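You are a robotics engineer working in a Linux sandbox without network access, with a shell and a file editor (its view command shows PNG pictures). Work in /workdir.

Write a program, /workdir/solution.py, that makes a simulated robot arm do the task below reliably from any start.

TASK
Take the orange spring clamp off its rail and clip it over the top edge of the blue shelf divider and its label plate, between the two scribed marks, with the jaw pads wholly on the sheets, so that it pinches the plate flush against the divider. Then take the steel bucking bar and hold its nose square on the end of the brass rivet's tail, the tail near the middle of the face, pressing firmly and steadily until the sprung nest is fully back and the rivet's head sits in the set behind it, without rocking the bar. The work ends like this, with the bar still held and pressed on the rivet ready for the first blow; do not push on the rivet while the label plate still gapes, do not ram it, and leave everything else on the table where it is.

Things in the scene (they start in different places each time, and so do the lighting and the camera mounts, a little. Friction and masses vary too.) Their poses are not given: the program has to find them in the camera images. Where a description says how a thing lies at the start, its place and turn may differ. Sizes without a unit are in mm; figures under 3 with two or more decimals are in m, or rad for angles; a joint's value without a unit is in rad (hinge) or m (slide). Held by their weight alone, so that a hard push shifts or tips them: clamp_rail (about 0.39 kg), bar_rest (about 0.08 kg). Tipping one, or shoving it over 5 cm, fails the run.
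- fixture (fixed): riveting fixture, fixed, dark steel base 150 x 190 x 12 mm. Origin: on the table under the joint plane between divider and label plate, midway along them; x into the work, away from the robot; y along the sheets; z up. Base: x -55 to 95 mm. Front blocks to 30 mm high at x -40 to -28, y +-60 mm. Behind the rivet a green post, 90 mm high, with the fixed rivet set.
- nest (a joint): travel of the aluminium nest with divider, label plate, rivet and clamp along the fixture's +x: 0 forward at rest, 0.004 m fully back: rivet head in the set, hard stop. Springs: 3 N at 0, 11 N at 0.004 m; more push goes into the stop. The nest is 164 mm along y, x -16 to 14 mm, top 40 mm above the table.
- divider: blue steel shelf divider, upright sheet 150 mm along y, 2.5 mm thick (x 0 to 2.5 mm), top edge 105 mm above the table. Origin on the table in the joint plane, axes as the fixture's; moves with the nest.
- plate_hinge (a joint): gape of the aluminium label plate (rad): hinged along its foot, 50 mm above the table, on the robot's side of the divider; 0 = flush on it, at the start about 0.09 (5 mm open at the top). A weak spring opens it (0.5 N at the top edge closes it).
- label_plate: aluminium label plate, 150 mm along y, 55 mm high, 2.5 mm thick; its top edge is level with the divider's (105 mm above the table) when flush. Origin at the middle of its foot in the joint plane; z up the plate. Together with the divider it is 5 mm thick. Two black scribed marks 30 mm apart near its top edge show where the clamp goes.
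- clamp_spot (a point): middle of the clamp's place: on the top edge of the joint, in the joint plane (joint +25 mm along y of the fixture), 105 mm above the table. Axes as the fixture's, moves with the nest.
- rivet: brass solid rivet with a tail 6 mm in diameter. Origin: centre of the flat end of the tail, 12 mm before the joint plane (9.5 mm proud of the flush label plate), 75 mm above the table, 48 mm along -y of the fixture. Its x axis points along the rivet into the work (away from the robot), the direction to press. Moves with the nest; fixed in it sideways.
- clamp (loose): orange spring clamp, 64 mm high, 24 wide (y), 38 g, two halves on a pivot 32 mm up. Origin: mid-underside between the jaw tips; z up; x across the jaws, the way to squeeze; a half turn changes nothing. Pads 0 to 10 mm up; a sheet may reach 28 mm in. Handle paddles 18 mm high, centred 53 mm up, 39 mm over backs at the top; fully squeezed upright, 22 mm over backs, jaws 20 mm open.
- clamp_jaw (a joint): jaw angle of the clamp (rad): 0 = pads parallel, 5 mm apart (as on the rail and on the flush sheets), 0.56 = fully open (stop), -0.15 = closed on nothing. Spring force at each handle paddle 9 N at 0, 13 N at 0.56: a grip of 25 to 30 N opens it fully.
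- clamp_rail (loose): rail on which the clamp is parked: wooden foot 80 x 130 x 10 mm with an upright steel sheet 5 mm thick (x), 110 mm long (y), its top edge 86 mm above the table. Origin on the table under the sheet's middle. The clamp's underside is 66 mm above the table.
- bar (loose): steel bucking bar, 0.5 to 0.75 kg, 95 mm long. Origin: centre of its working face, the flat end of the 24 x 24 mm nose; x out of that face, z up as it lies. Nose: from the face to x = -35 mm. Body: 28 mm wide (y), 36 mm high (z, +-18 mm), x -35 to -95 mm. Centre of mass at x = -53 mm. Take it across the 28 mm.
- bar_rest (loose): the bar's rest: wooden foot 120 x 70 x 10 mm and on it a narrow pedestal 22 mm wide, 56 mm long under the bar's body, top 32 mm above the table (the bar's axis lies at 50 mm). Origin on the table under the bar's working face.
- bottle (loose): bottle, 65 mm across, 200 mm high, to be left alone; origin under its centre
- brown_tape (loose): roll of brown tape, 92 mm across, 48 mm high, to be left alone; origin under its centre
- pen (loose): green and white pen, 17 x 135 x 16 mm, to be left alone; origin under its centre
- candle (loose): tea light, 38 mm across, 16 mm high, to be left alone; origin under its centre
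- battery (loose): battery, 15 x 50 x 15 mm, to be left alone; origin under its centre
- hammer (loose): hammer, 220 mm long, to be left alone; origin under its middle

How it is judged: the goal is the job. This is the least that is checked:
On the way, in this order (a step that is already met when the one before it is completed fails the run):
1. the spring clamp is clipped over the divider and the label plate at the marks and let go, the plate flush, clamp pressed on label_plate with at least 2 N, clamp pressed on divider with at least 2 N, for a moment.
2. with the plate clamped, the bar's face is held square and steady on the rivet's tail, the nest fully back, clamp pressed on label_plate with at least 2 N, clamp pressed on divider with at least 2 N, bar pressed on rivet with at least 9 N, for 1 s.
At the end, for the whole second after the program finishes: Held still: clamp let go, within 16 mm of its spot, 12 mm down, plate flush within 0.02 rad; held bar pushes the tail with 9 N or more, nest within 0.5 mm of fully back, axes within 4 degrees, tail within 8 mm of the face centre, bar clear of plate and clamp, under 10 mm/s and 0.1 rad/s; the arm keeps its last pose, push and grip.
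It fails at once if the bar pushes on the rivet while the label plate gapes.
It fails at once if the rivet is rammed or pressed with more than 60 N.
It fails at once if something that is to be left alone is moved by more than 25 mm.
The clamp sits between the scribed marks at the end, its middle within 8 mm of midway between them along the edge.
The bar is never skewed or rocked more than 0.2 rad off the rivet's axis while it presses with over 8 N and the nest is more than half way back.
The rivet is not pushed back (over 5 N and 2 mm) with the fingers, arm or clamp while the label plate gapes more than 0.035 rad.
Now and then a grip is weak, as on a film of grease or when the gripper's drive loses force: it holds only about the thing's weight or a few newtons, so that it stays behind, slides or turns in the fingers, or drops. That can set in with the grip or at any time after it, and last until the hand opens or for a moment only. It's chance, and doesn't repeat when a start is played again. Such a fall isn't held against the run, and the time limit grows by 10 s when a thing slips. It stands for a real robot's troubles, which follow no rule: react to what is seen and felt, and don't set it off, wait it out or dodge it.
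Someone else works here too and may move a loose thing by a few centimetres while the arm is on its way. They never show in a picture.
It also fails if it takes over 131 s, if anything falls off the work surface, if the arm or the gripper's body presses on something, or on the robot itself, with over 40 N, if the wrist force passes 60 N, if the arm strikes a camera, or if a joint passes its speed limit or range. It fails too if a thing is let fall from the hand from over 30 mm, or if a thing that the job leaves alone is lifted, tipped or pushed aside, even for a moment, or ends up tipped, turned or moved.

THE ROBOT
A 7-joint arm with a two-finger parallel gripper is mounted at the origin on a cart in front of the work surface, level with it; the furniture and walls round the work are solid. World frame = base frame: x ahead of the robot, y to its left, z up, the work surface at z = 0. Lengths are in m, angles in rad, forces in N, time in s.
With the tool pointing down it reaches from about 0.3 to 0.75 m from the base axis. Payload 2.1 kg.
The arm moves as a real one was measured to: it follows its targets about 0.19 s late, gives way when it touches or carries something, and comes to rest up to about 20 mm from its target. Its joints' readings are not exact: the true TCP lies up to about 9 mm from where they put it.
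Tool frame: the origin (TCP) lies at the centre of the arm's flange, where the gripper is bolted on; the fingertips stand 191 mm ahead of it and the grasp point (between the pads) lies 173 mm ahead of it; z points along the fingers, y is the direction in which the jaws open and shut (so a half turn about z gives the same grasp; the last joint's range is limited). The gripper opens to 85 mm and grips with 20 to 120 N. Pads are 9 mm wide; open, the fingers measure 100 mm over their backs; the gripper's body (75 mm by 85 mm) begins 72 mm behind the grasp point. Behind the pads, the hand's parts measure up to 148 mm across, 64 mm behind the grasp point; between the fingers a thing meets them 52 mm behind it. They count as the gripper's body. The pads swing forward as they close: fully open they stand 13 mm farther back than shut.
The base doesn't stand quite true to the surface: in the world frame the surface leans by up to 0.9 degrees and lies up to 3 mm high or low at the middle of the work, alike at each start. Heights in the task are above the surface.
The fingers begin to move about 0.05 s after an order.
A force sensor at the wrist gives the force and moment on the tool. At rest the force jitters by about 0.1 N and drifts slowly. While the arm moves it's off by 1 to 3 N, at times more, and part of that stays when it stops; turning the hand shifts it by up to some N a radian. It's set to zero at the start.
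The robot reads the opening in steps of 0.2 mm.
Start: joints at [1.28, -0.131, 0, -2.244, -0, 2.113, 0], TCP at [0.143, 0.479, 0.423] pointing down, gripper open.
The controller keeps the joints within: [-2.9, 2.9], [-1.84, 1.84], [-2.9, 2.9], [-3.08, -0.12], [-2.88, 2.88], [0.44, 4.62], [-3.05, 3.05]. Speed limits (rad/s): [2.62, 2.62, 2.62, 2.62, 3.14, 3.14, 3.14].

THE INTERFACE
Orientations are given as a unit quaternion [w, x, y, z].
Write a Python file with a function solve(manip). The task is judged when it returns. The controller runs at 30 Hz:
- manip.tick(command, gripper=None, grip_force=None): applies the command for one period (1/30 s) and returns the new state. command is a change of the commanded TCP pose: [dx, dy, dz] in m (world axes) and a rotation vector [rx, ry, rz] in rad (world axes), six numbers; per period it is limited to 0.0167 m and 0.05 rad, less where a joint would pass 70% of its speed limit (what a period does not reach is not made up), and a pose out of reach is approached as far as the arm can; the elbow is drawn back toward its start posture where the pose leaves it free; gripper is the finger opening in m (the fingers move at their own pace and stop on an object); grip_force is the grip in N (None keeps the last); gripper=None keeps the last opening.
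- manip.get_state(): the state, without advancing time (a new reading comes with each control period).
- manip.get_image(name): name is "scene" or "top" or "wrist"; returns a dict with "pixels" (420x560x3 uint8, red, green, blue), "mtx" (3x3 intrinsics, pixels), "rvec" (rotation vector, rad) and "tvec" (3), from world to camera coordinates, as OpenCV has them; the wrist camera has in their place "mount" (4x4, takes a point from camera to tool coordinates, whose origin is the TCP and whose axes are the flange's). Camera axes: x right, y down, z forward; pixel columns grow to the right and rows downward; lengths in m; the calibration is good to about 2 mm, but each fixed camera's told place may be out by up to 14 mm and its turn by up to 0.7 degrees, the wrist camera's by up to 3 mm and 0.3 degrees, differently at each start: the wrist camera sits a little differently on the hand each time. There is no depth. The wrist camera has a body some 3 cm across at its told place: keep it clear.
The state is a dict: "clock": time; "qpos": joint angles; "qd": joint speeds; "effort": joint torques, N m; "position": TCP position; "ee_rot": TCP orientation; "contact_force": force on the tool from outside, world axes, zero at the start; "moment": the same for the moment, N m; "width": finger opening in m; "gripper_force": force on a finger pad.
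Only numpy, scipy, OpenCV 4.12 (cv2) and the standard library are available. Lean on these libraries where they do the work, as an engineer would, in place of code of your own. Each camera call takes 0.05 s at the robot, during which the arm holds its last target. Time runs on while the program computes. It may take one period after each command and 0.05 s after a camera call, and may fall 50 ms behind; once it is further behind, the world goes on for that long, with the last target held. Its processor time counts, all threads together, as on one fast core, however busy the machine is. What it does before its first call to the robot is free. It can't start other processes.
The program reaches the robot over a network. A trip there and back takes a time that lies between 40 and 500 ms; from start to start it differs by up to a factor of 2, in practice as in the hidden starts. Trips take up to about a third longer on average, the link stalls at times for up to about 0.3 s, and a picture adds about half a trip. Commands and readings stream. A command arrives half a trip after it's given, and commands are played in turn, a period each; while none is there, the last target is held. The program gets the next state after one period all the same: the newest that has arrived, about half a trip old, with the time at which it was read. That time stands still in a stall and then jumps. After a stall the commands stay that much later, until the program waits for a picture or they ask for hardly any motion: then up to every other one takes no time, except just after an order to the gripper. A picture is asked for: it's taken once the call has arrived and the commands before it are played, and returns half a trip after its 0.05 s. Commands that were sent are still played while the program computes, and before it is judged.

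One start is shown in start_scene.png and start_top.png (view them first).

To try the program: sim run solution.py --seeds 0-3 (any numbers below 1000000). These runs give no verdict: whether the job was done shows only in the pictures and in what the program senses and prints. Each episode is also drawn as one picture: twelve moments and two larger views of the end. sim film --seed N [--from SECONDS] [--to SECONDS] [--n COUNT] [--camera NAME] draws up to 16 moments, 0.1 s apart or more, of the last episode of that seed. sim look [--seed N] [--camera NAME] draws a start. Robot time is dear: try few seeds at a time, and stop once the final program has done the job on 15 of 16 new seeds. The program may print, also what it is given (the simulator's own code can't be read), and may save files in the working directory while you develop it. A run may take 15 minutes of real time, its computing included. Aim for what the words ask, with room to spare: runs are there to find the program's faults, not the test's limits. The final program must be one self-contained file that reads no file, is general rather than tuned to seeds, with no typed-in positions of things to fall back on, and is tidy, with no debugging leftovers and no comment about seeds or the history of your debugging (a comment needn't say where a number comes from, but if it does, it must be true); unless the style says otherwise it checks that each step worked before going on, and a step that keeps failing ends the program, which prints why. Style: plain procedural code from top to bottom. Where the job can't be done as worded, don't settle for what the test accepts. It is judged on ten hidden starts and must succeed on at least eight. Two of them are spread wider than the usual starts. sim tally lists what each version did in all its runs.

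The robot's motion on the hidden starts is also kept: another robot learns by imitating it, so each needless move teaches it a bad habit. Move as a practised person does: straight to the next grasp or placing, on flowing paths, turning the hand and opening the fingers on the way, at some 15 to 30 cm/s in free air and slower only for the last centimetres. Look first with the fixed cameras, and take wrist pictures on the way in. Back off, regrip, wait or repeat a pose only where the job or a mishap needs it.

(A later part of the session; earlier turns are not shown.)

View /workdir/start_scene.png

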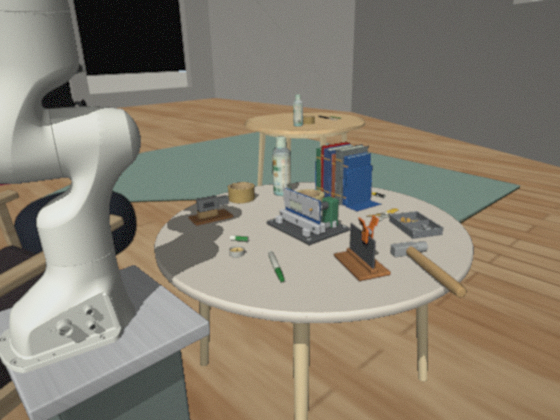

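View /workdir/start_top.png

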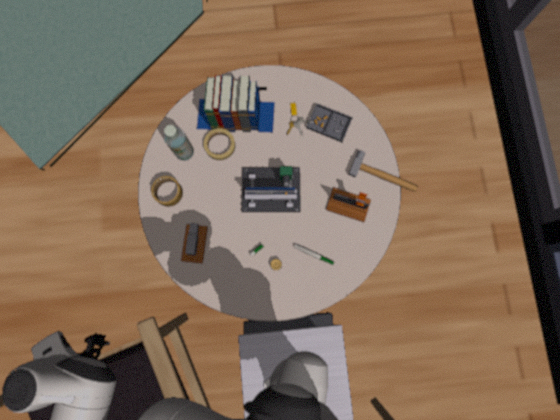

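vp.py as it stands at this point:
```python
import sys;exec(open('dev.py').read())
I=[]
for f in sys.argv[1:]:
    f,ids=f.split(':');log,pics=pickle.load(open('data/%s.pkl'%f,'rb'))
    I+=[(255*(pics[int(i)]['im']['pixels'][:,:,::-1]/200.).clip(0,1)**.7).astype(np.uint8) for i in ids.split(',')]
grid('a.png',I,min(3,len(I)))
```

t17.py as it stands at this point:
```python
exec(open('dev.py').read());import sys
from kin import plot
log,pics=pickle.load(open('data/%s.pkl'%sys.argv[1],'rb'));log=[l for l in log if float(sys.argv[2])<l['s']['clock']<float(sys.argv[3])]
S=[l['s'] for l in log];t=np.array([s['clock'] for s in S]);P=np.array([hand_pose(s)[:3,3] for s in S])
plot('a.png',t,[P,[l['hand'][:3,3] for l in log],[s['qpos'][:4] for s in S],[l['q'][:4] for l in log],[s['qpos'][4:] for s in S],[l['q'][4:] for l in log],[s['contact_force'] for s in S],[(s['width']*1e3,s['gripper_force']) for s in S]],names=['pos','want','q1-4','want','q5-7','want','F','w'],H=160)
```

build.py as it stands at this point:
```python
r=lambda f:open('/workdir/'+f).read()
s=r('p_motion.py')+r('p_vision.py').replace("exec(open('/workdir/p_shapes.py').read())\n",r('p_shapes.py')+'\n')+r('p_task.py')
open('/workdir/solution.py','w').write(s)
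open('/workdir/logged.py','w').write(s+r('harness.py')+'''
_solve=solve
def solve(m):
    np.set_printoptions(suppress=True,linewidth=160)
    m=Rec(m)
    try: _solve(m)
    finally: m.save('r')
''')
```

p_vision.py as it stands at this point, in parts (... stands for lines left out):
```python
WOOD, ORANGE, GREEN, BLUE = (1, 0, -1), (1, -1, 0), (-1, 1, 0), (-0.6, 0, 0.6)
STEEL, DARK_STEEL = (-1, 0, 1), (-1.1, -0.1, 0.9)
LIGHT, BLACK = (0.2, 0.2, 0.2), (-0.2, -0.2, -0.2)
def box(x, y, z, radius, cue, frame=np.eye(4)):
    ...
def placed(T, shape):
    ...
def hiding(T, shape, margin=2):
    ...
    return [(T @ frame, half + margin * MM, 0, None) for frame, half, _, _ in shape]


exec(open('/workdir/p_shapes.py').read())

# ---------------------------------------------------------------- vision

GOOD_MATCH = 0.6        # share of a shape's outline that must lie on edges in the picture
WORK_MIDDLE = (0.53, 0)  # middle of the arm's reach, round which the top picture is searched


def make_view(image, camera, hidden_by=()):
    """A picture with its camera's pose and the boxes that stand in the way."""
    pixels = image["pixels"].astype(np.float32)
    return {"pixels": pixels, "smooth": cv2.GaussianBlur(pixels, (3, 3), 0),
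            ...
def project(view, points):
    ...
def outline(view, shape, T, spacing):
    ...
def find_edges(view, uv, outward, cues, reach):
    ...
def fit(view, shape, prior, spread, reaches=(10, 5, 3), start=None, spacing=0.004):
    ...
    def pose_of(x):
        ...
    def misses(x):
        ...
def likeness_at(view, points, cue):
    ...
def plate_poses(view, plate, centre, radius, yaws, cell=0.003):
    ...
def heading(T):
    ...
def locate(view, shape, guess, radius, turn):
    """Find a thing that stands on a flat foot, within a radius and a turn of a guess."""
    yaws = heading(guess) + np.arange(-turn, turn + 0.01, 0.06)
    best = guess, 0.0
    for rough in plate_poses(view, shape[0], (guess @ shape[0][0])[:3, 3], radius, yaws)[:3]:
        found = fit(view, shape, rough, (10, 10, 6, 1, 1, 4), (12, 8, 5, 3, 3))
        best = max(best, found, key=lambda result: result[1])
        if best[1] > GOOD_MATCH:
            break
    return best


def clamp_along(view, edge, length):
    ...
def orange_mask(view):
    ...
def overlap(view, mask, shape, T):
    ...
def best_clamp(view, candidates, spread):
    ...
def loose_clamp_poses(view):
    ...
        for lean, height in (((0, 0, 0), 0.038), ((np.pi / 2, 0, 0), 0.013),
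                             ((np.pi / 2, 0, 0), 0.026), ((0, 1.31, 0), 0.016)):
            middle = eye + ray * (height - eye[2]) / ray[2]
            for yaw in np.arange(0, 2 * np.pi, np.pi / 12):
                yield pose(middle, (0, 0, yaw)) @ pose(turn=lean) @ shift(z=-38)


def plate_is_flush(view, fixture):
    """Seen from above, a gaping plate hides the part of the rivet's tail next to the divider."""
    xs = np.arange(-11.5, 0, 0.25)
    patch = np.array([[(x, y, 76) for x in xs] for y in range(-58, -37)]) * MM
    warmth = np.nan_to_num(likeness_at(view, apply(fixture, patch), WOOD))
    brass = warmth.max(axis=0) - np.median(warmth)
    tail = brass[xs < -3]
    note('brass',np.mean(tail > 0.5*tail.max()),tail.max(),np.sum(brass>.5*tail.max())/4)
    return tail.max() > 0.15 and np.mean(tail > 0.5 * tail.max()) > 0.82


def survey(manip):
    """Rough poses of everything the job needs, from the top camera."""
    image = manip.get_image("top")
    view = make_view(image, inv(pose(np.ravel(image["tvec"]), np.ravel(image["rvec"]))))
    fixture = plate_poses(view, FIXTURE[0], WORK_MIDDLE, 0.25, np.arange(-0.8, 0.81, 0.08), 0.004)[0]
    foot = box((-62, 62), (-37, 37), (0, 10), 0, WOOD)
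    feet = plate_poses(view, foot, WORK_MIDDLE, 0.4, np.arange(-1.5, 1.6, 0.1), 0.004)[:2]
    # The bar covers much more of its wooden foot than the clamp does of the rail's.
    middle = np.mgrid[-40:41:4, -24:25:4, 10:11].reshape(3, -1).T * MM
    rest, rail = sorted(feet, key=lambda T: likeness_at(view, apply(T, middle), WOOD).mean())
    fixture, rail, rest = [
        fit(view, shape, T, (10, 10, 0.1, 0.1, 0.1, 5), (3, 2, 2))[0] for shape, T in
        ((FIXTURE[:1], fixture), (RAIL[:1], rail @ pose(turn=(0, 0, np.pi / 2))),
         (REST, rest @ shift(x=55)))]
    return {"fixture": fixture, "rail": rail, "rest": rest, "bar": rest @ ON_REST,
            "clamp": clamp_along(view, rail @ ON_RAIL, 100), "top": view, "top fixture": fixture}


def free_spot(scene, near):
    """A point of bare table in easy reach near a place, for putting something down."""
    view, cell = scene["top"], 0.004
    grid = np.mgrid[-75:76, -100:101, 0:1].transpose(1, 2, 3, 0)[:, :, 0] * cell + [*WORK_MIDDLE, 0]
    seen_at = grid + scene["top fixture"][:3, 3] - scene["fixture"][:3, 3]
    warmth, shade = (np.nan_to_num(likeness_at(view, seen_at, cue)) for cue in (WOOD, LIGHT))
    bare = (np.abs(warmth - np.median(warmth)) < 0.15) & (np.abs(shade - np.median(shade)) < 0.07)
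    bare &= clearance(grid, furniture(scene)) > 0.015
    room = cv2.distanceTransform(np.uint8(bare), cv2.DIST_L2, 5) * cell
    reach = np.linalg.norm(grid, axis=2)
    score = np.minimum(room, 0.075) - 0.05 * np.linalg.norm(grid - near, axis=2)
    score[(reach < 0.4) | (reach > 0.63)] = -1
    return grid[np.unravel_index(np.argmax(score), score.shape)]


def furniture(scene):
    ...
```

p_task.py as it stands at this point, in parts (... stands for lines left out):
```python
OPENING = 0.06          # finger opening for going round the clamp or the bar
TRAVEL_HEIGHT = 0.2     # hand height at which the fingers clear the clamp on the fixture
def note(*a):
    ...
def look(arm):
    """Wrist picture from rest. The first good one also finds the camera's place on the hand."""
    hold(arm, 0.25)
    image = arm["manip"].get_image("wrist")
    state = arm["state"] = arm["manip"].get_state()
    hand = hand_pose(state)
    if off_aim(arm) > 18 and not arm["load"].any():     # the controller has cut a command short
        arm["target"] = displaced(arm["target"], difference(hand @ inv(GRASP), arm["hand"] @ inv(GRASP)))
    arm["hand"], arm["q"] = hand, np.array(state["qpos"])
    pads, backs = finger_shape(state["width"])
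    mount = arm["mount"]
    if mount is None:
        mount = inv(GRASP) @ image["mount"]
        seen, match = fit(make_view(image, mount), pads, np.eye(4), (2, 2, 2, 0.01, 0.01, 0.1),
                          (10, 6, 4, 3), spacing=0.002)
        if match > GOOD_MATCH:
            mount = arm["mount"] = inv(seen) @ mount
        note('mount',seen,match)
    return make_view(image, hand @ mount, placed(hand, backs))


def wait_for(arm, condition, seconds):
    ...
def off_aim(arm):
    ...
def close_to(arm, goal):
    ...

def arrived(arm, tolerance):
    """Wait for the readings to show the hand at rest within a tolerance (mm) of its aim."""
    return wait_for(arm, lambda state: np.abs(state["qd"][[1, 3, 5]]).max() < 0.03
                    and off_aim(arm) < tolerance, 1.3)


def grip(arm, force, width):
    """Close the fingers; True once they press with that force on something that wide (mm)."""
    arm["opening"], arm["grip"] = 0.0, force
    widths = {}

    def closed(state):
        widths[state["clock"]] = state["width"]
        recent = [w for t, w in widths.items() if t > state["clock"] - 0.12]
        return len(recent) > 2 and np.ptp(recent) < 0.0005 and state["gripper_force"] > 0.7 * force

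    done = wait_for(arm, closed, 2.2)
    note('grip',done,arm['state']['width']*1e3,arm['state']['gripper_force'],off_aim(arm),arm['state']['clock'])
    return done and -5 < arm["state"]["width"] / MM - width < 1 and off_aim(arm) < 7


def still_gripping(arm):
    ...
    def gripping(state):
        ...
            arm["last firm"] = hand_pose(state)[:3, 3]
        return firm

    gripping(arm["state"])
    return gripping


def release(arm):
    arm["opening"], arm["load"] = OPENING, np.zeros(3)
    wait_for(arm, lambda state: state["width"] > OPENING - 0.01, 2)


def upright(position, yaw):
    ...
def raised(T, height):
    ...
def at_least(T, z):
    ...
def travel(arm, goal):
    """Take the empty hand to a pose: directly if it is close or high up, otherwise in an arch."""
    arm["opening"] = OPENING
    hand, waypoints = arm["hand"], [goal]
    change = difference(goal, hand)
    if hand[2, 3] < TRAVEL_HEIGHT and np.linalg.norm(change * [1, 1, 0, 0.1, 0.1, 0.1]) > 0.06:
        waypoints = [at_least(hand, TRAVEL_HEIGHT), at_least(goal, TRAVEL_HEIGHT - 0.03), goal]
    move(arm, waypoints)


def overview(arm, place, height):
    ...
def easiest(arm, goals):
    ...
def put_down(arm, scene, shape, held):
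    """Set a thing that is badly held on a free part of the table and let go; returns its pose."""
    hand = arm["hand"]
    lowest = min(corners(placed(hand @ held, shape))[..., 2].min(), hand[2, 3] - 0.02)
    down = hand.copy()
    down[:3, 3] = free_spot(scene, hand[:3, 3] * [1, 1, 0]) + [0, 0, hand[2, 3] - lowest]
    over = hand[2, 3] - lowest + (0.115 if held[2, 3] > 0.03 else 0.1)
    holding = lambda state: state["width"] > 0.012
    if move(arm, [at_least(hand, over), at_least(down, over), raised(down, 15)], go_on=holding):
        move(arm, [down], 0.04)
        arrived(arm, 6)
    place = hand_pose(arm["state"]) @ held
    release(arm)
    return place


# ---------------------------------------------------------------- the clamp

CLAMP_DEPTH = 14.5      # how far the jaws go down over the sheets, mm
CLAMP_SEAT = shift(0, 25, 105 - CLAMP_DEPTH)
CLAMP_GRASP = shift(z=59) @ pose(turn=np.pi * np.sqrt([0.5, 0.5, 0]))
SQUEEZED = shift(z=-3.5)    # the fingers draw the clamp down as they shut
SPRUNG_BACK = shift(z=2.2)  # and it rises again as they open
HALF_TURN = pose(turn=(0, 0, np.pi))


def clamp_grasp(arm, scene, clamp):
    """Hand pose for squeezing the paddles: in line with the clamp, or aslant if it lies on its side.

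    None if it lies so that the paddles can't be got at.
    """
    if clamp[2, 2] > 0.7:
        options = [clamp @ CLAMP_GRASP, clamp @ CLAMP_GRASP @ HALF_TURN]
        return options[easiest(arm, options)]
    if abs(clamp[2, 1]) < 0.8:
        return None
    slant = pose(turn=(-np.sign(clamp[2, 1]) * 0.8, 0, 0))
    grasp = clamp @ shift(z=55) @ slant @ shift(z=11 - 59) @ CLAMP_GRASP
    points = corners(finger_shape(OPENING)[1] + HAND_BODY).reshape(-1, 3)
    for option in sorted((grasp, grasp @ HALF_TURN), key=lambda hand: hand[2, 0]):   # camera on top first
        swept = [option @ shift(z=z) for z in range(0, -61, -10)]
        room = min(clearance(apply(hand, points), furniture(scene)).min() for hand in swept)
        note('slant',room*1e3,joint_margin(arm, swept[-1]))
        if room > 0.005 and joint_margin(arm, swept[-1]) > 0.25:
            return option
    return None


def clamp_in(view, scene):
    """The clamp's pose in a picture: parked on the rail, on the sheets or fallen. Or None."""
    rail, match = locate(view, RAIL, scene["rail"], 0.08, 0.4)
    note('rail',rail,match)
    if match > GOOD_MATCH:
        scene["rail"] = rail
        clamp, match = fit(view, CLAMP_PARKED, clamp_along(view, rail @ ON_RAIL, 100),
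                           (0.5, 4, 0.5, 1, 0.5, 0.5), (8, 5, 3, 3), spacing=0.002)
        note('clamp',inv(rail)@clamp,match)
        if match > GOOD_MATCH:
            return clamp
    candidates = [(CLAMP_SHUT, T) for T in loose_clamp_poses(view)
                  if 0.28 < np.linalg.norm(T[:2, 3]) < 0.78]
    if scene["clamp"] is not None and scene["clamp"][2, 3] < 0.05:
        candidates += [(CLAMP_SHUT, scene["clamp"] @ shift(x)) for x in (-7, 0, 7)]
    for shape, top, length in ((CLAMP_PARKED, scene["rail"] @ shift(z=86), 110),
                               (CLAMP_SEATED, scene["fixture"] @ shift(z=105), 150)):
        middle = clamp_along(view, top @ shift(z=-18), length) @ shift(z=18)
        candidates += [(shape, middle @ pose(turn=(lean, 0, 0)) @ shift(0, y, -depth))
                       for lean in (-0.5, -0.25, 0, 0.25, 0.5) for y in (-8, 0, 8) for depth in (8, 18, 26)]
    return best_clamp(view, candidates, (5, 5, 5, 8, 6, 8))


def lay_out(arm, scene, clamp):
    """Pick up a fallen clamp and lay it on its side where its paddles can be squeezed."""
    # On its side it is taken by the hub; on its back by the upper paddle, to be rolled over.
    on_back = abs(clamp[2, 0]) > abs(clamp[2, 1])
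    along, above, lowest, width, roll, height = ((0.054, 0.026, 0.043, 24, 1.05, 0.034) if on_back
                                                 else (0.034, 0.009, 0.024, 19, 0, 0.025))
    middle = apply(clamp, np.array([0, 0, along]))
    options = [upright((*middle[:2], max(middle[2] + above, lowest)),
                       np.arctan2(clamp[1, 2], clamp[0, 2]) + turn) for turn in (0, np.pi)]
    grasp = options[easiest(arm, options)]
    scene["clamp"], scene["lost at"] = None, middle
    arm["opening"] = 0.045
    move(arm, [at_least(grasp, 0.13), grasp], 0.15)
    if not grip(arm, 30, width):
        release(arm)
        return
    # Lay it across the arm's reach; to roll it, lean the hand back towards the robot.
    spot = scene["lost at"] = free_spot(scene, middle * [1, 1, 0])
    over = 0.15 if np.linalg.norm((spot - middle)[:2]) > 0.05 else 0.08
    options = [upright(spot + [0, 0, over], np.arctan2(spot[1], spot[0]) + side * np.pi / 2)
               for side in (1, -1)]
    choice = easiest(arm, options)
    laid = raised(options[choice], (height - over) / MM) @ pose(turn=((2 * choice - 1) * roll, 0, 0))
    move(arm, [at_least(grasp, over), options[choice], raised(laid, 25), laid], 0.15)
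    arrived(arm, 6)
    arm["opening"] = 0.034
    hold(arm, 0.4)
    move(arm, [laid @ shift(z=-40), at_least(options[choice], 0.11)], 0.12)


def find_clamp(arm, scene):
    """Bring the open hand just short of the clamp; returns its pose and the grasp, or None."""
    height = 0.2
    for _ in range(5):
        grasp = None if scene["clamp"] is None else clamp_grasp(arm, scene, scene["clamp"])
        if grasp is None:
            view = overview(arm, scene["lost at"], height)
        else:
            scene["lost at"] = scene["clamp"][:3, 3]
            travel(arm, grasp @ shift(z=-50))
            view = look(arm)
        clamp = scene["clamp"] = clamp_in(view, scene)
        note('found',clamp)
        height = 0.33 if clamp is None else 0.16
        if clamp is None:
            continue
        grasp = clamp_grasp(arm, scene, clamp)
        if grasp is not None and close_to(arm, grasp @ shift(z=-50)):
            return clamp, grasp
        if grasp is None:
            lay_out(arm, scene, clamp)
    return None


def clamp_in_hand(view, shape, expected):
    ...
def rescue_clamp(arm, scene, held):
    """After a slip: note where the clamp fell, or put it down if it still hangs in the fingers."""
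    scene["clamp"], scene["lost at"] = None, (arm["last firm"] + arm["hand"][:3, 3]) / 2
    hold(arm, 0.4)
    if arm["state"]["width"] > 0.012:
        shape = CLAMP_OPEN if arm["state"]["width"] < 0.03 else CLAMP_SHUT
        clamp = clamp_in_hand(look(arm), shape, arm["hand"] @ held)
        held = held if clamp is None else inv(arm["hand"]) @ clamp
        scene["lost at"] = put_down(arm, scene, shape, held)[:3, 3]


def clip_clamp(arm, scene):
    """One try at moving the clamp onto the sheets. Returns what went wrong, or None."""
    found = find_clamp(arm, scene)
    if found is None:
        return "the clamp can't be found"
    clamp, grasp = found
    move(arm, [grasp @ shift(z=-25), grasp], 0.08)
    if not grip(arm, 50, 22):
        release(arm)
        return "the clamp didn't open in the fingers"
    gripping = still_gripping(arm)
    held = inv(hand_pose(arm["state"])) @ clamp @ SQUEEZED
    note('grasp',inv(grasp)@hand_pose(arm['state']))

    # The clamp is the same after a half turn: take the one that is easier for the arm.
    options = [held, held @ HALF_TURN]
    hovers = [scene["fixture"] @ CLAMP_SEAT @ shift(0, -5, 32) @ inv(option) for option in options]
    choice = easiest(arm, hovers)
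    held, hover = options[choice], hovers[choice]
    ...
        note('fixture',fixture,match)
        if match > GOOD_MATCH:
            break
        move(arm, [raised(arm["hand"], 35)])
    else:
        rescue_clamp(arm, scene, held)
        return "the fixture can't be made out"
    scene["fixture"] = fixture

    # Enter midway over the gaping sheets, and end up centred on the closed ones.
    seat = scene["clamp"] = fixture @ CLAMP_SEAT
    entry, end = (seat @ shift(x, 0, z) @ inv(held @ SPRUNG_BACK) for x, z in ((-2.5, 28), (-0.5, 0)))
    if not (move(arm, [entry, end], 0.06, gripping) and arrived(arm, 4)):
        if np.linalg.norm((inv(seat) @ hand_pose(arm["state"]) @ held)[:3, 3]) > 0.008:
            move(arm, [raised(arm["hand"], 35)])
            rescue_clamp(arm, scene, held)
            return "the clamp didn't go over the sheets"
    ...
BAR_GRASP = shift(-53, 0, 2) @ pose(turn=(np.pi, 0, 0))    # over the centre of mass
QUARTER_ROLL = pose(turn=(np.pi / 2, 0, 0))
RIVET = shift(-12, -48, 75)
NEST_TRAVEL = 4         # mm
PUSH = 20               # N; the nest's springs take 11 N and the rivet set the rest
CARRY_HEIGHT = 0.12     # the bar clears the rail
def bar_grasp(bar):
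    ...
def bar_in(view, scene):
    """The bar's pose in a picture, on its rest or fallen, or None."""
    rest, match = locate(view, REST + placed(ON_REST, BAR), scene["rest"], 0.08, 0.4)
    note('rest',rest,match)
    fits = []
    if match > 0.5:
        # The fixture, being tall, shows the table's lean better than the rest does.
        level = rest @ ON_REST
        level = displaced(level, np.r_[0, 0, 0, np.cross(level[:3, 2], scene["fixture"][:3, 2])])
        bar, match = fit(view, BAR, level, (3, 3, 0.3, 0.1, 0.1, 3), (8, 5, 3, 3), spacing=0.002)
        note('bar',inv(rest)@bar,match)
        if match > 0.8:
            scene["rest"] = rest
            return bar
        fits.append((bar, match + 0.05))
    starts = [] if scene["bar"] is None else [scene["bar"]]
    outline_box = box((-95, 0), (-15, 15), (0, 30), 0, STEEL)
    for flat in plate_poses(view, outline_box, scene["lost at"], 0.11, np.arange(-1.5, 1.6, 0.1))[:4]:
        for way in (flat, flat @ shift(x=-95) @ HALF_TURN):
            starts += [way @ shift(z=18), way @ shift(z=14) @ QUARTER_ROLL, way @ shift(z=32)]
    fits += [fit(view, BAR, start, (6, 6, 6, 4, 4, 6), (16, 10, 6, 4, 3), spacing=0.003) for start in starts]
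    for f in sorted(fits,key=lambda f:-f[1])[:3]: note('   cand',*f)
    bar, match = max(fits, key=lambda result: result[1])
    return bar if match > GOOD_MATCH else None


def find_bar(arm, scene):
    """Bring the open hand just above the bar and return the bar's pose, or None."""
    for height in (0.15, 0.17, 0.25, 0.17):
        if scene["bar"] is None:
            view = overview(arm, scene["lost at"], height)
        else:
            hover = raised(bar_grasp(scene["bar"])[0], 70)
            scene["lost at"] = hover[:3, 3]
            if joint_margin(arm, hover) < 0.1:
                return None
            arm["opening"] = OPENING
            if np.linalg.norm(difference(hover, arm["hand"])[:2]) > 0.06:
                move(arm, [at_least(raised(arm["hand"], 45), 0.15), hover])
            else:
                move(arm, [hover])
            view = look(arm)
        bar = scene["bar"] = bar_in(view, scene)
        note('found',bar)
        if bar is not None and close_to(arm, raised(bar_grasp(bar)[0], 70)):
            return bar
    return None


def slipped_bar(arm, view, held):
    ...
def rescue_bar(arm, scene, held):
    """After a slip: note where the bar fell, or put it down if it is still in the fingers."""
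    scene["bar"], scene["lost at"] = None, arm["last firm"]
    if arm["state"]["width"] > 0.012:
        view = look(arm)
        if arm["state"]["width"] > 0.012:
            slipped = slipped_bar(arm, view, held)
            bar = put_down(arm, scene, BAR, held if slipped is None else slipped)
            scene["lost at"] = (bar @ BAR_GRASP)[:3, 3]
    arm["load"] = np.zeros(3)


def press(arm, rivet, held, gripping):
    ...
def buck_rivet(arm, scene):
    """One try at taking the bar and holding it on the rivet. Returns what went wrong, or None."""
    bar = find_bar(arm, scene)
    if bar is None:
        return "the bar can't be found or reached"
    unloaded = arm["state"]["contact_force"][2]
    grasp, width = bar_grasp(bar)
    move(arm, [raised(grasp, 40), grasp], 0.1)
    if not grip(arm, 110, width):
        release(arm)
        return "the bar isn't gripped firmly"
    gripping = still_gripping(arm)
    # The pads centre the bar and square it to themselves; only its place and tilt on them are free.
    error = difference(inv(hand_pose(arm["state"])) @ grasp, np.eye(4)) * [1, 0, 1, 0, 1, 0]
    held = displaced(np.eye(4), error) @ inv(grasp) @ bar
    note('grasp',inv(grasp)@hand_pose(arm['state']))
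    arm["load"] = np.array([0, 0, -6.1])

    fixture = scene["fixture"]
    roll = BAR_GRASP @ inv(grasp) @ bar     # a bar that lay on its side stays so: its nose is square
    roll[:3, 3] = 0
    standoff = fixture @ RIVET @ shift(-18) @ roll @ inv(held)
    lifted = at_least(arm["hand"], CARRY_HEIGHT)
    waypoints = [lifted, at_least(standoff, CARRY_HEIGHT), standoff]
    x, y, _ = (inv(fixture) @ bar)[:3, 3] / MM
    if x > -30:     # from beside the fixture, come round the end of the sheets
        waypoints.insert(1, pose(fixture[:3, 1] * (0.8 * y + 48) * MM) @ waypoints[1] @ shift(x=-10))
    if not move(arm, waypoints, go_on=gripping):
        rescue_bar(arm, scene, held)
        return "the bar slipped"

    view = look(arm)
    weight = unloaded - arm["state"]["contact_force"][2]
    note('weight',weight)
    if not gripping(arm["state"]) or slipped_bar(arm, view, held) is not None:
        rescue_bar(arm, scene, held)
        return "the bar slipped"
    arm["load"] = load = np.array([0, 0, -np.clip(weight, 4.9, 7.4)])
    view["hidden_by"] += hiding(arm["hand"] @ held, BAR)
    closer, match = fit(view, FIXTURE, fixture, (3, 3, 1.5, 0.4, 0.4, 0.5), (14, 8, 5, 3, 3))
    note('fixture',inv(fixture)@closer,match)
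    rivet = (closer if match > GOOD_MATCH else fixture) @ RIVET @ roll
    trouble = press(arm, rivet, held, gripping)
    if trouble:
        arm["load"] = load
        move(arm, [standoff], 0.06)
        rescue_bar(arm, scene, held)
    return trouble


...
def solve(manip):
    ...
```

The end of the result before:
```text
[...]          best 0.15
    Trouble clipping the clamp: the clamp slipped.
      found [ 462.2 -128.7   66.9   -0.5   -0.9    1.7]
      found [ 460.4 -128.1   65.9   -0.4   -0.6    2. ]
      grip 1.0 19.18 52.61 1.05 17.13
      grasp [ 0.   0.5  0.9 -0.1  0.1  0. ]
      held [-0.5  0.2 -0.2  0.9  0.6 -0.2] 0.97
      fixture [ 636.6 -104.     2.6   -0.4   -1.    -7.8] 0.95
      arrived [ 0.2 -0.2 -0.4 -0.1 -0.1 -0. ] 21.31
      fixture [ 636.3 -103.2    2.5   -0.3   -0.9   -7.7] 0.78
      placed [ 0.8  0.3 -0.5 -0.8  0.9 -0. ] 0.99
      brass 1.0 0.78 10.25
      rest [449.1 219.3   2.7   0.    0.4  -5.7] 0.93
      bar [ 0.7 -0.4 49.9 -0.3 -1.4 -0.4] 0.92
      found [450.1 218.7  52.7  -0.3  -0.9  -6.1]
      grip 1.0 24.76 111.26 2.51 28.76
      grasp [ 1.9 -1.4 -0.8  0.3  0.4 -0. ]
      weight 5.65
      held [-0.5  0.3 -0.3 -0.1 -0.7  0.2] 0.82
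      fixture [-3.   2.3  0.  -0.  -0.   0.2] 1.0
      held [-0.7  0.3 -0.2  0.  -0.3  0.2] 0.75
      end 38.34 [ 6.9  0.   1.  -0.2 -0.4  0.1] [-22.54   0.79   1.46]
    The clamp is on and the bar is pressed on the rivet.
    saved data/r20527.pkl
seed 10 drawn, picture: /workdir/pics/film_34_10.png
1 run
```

```bash
cd /workdir; python3 vp.py r705877:6,7,9 r399194:6,7,9; cp a.png b.png; python3 t17.py r705877 16 28
```

View /workdir/b.png

View /workdir/a.png

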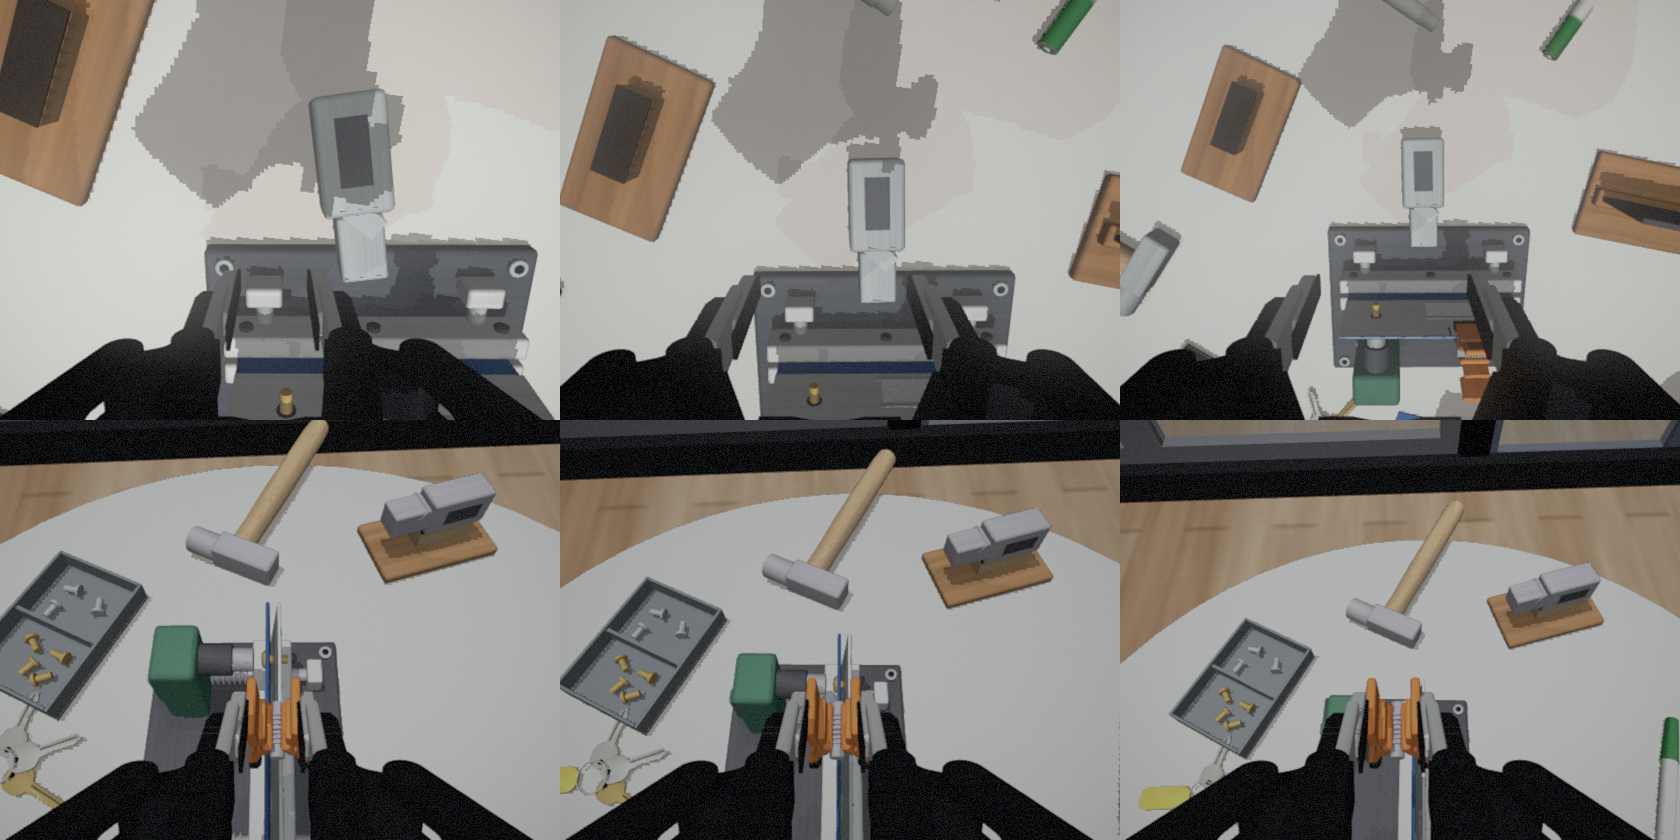

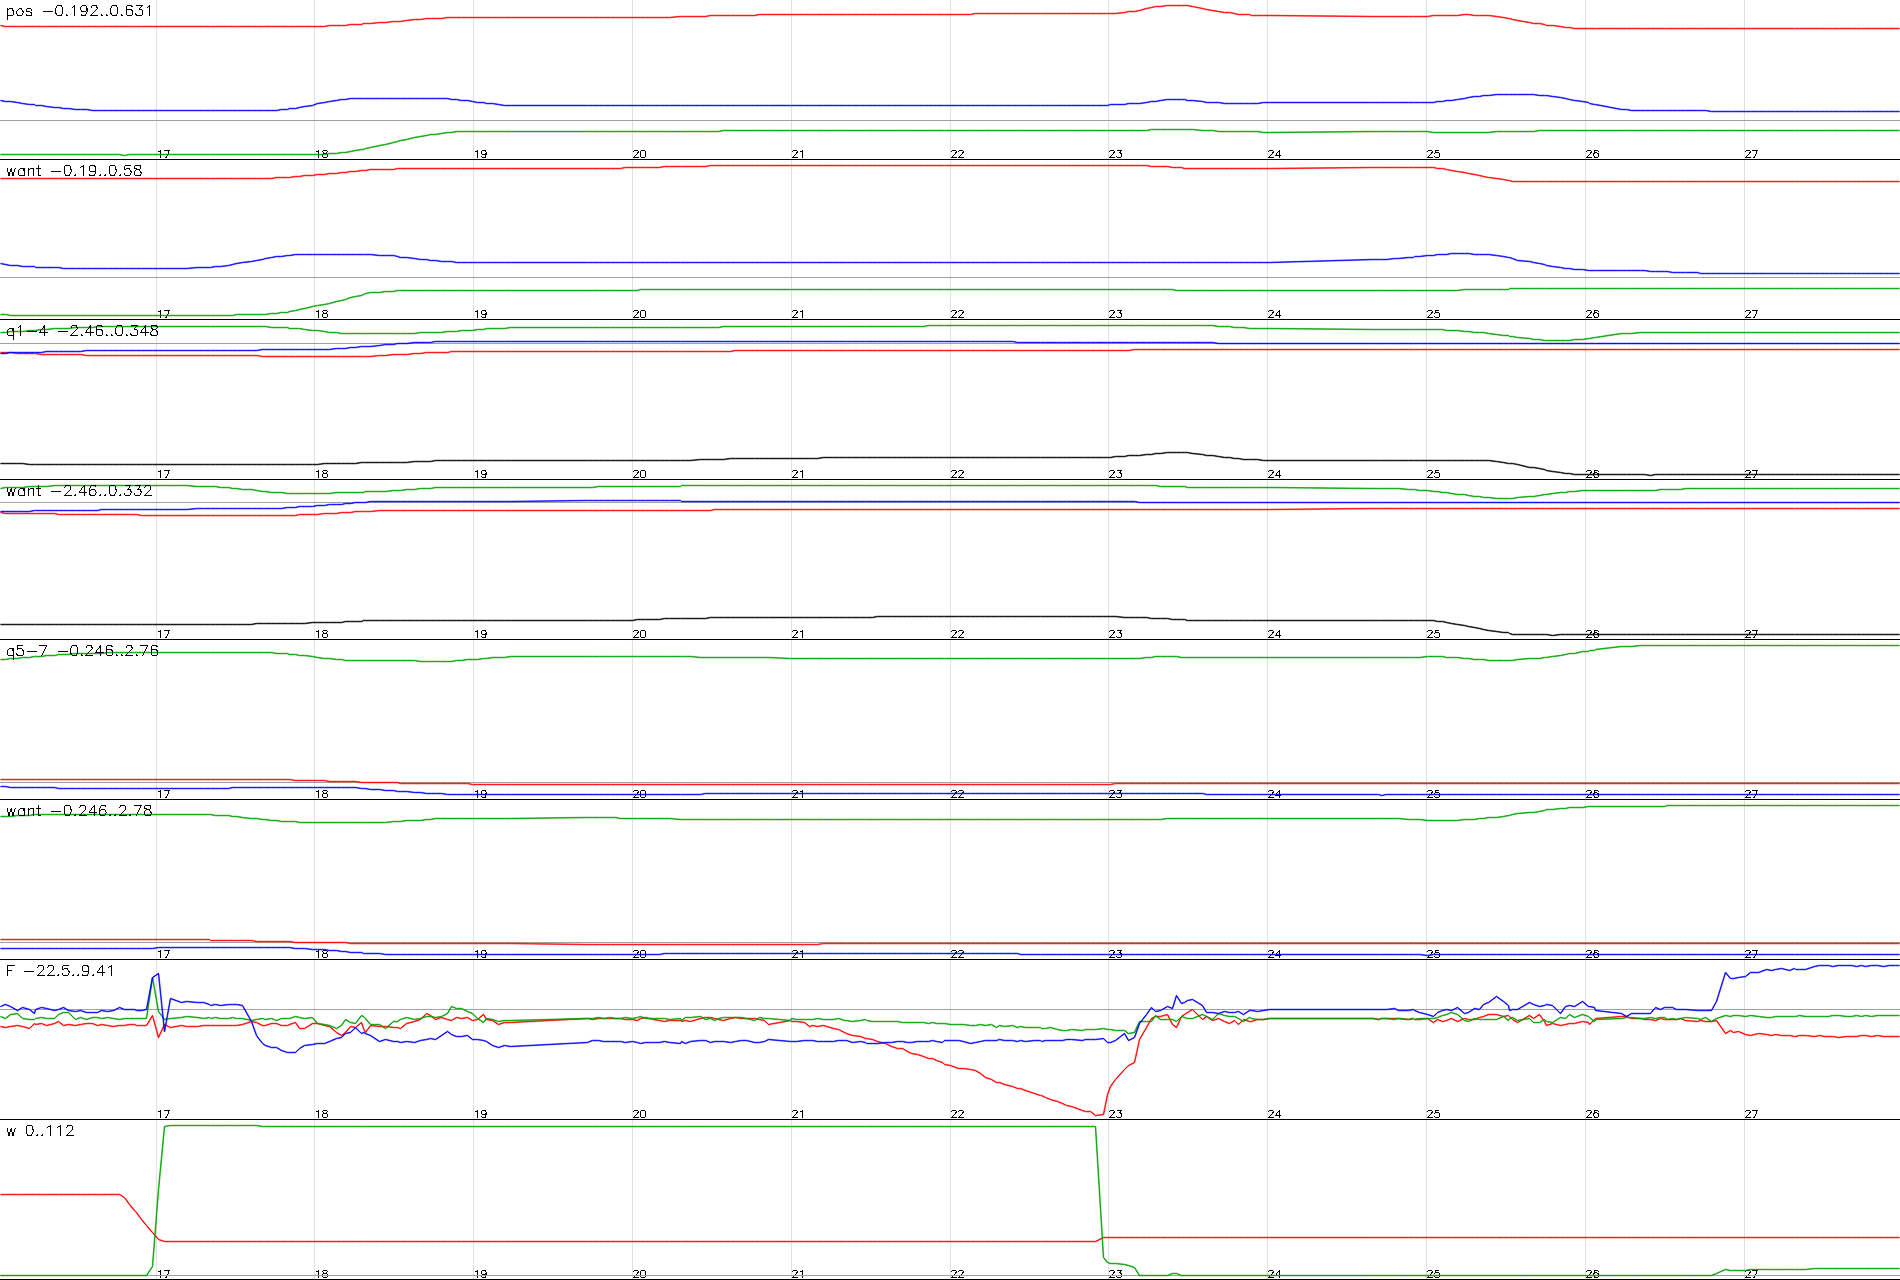

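```bash
cd /workdir; python3 - <<'E'
s=open('p_vision.py').read()
s=s.replace('''    for rough in plate_poses(view, shape[0], (guess @ shape[0][0])[:3, 3], radius, yaws)[:3]:
        found = fit(view, shape, rough, (10, 10, 6, 1, 1, 4), (12, 8, 5, 3, 3))
        best = max(best, found, key=lambda result: result[1])
        if best[1] > GOOD_MATCH:
            break''','''    for rough in plate_poses(view, shape[0], (guess @ shape[0][0])[:3, 3], radius, yaws)[:2] + [guess]:
        found = fit(view, shape, rough, (10, 10, 6, 1, 1, 4), (16, 12, 8, 5, 3, 3))
        best = max(best, found, key=lambda result: result[1])
        if best[1] > SURE_MATCH:
            break''')
s=s.replace("GOOD_MATCH = 0.6        # share of a shape's outline that must lie on edges in the picture\n","GOOD_MATCH, SURE_MATCH = 0.6, 0.75  # share of a shape's outline that lies on edges in the picture\n").replace("WORK_MIDDLE = (0.53, 0)  #","WORK_MIDDLE = (0.53, 0)             #")
s=s.replace('''def plate_is_flush''','''def loose_bar_poses(view, centre):
    """Level poses near a centre, 30 mm up, at which edges make the bar's outline; the best first."""
    cell, found = 0.002, []
    ticks = np.arange(-85, 86) * cell
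    grid = np.stack(np.meshgrid(ticks, ticks, [0.03], indexing="ij"), -1)[:, :, 0]
    for yaw in np.arange(-1.55, 1.6, 0.1):
        frame = pose((*centre[:2], 0), (0, 0, yaw))
        shade = likeness_at(view, apply(frame, grid), LIGHT)
        ends, sides = (cv2.GaussianBlur(np.minimum(np.abs(np.nan_to_num(slope)), 0.04), (0, 0), 1)
                       for slope in np.gradient(shade))
        for half_width in (7, 9):
            # Templates of 49 x 19 cells: the back and the face, and the sides of body and nose.
            across, along = np.zeros((2, 49, 19), np.float32)
            across[0, 3:16] = across[48, 4:15] = 2
            along[:30, [9 - half_width, 9 + half_width]] = along[31:, [3, 15]] = 1
            along[:, [6, 12]] = -0.4
            for way, turn in ((1, 0), (-1, np.pi)):
                score = (cv2.matchTemplate(ends, across[::way], cv2.TM_CCORR)
                         + cv2.matchTemplate(sides, along[::way], cv2.TM_CCORR))
                for i, j in np.argwhere(score == cv2.dilate(score, np.ones((41, 41)))):
                    middle = frame @ pose((ticks[i + 24], ticks[j + 9], 0), (0, 0, turn))
                    found.append((score[i, j], middle @ shift(x=47.5)))
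    poses = []
    for _, T in sorted(found, key=lambda entry: -entry[0])[:300]:
        if all(np.linalg.norm(T[:3, 3] - other[:3, 3]) > 0.02 for other in poses):
            poses.append(T)
    return poses


def plate_is_flush''').replace("Level poses near a centre, 30 mm up, at which edges make","Poses on the table near a centre at which edges make")
open('p_vision.py','w').write(s)

s=open('p_task.py').read()
a=s.index('    outline_box = box');b=s.index('    fits += [fit(view, BAR')
s=s[:a]+'''    sheets = placed(scene["fixture"], FIXTURE[1:5])
    flats = [T for T in loose_bar_poses(view, scene["lost at"])
             if clearance((T @ BAR_GRASP)[:3, 3] + [0, 0, 0.03], sheets) > 0.012]
    for flat in flats[:6]:
        starts += [flat @ shift(z=20), flat @ shift(z=16) @ QUARTER_ROLL, flat @ shift(z=32)]
'''+s[b:]
s=s.replace('max(fits, key=lambda result: result[1])\n    return bar if','max(fits, key=lambda result: result[1], default=(None, 0))\n    return bar if')
s=s.replace("        if match > 0.8:","        if match > SURE_MATCH:")
# holding test
s=s.replace('''def release(arm)''','''def holding(state):
    """Is anything between the fingers, however weakly held?"""
    return state["width"] > 0.012 and state["gripper_force"] > 0.2


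def release(arm)''').replace('''    holding = lambda state: state["width"] > 0.012\n''','').replace('if arm["state"]["width"] > 0.012:','if holding(arm["state"]):')
# squeeze
s=s.replace('''    held = inv(hand_pose(arm["state"])) @ clamp @ SQUEEZED
''','''    hand = hand_pose(arm["state"])
    # The shutting fingers draw the clamp down, or push the hand up if the clamp can't yield.
    yielded = (hand[:3, 3] - grasp[:3, 3]) @ clamp[:3, 2] / MM
    held = inv(hand) @ clamp @ shift(z=np.clip(yielded - SQUEEZE_DRAW, -SQUEEZE_DRAW, 0))
''').replace('''SQUEEZED = shift(z=-3.5)    # the fingers draw the clamp down as they shut
SPRUNG_BACK = shift(z=2.2)  # and it rises again as they open
''','''SQUEEZE_DRAW = 3.5          # the clamp moves this far towards its jaws as it is squeezed, mm
SPRUNG_BACK = shift(z=2.2)  # and this far back as it is let go
''')
s=s.replace('''    return done and -5 < arm["state"]["width"] / MM - width < 1 and off_aim(arm) < 7''','''    return done and widths_ok[0] < arm["state"]["width"] / MM < widths_ok[1] and off_aim(arm) < 10''').replace("def grip(arm, force, width):","def grip(arm, force, thinnest, thickest):").replace("on something that wide (mm)","on something of that size (mm)").replace("widths_ok[0]","thinnest").replace("widths_ok[1]","thickest")
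s=s.replace("grip(arm, 50, 22)","grip(arm, 50, 17, 22.5)").replace("grip(arm, 30, width)","grip(arm, 30, 11, 26)").replace("grip(arm, 110, width)","grip(arm, 110, width - 6, width + 0.5)")
s=s.replace('''    along, above, lowest, width, roll, height = ((0.054, 0.026, 0.043, 24, 1.05, 0.034) if on_back
                                                 else (0.034, 0.009, 0.024, 19, 0, 0.025))''','''    along, above, lowest, roll, height = ((0.052, 0.024, 0.043, 1.05, 0.034) if on_back
                                          else (0.034, 0.009, 0.024, 0, 0.025))''')
s=s.replace('''    """Take the empty hand to a pose: directly if it is close or high up, otherwise in an arch."""
    arm["opening"] = OPENING
''','''    """Take the hand to a pose: directly if it is close or high up, otherwise in an arch."""
''').replace('''    for _ in range(5):
        grasp = None if''','''    for _ in range(5):
        arm["opening"] = OPENING
        grasp = None if''').replace('''    for height in (0.15, 0.17, 0.25, 0.17):
''','''    arm["opening"] = OPENING
    for height in (0.15, 0.17, 0.25, 0.17):
''').replace('''                return None
            arm["opening"] = OPENING
''','''                return None
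''')
s=s.replace('''        if match > GOOD_MATCH:
            break
        move(arm, [raised(arm["hand"], 35)])
''','''        if match > SURE_MATCH - 0.05:
            break
        before = scene["fixture"]
        fixture, match = locate(overview(arm, before[:3, 3], 0.25), FIXTURE, before, 0.08, 0.12)
        if match > GOOD_MATCH:
            scene["fixture"], hover = fixture, fixture @ inv(before) @ hover
        move(arm, [raised(hover, 30), hover])
''')
s=s.replace('''    if match > GOOD_MATCH:
        scene["rail"] = rail
''','''    if match > GOOD_MATCH:
        scene["rail"] = rail
        correct_survey(scene, "rail")
''').replace('''    scene["fixture"] = fixture

    # Enter''','''    scene["fixture"] = fixture
    correct_survey(scene, "fixture")

    # Enter''')
s=s.replace("PUSH = 20 ","PUSH = 18 ")
open('p_task.py','w').write(s)
s=open('p_vision.py').read()
s=s.replace('''"top": view, "top fixture": fixture}
''','''"top": view,
            "surveyed": {"fixture": fixture, "rail": rail, "rest": rest}}


def correct_survey(scene, name):
    """The top camera's error, found on one thing, holds for those not yet seen from close by."""
    surveyed = scene["surveyed"]
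    if name not in surveyed:
        return
    error = (scene[name] - surveyed.pop(name))[:3, 3]
    if np.linalg.norm(error) < 0.035:   # any more, and the thing has been moved
        scene["top error"] = error
        scene.update({other: pose(error) @ T for other, T in surveyed.items()})
        scene["bar"] = scene["rest"] @ ON_REST
''').replace('''"top": view,
''','''"top": view, "top error": np.zeros(3),
''').replace('grid + scene["top fixture"][:3, 3] - scene["fixture"][:3, 3]','grid - scene["top error"] * [1, 1, 0]')
s=s.replace('''    error = (scene[name] - surveyed.pop(name))[:3, 3]
    if np.linalg.norm(error) < 0.035:   # any more, and the thing has been moved
''','''    error = (scene[name] - surveyed.pop(name))[:3, 3]
    if name == "fixture" or np.linalg.norm(error) < 0.032:  # any more, and the thing has been moved
''')
open('p_vision.py','w').write(s)
E
python3 build.py; cat > t20.py <<'E'
exec(open('dev.py').read());exec(open('p_task.py').read());I=[]
_n=note
def note(*a):
    if a[0] in('   cand',): _n(*a)
for f,ids,at in (('r705877',(5,6,7,8),(.56,-.05)),('r446269',(4,5,6),(.53,.21))):
    log,pics,V,H,sc=load(f); sc['fixture']=locate(V[1],FIXTURE,sc['fixture'],.06,.12)[0]
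    for i in ids:
        sc['bar']=None;sc['lost at']=at;t=time.time();T=bar_in(V[i],sc);print(f,i,None if T is None else show(T),round(time.time()-t,2))
log,pics,V,H,sc=load('r399194')
for g in (sc['fixture'],Y(.633,-.082,-3,.004)):
    T,q=locate(V[5],FIXTURE,g,.06,.12);print(show(T),q)
E
python3 t20.py
```

```text
     cand [586.  -16.4  24.1  89.4  -4.4  16. ] 0.8
     cand [584.9 -19.   43.   -9.1  -4.6  16.1] 0.66
     cand [585.3 -18.3  37.6 -11.5  -4.1  16.1] 0.63
r705877 5 [585.95 -16.39  24.12  89.44  -4.4   15.96] 0.8
     cand [ 608.5 -120.1   20.1   -1.9    2.3  -80.5] 0.7
     cand [ 605.3 -121.1   26.6    1.     2.   -80.5] 0.7
     cand [588.9 -16.4  24.4  88.6  -4.3   9.6] 0.68
r705877 6 [ 608.5  -120.14   20.11   -1.89    2.27  -80.52] 0.78
     cand [589.  -16.9  22.9  88.7  -3.1   9.6] 0.71
     cand [ 566.9 -210.    17.9  -15.9   -9.2  -13.4] 0.55
     cand [587.9 -16.7  30.4 -13.4   3.1  10.8] 0.47
r705877 7 [589.04 -16.89  22.93  88.71  -3.09   9.61] 0.82
     cand [592.  -18.4  17.8  87.3   0.3   9.5] 0.61
     cand [590.7 -18.2  28.9 -14.7   4.3  10.5] 0.48
     cand [589.4 -18.4  39.  -12.1   3.5  10.8] 0.46
r705877 8 [591.98 -18.45  17.83  87.3    0.27   9.5 ] 0.84
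     cand [554.6 181.8  16.2  89.3  -0.3   3.8] 0.96
     cand [554.1 181.7  20.    2.1  -9.2   6.4] 0.52
     cand [551.2 178.1  37.1  -7.2  -5.4   4.6] 0.47
r446269 4 [554.65 181.79  16.22  89.28  -0.28   3.84] 0.54
     cand [556.7 182.4  18.1  89.6   0.4   3.7] 0.9
     cand [520.6 322.7  52.7  -0.1  -0.9  -7.3] 0.56
     cand [557.9 181.4  16.3  -2.    1.7   0.3] 0.51
r446269 5 [556.72 182.39  18.11  89.6    0.4    3.69] 0.68
     cand [556.7 182.5  17.1  89.8   0.    3.7] 0.99
     cand [ 463.   170.5   17.7   -3.7   -4.9 -173.2] 0.6
     cand [ 462.8  170.9   23.7   -3.5   -8.6 -173.5] 0.58
r446269 6 [556.72 182.5   17.07  89.83   0.     3.74] 0.73
[630.95 -86.19   5.23  -0.64  -0.68  -1.94] 0.7816901408450704
[630.94 -86.14   5.31  -0.63  -0.68  -1.93] 0.7816901408450704
```

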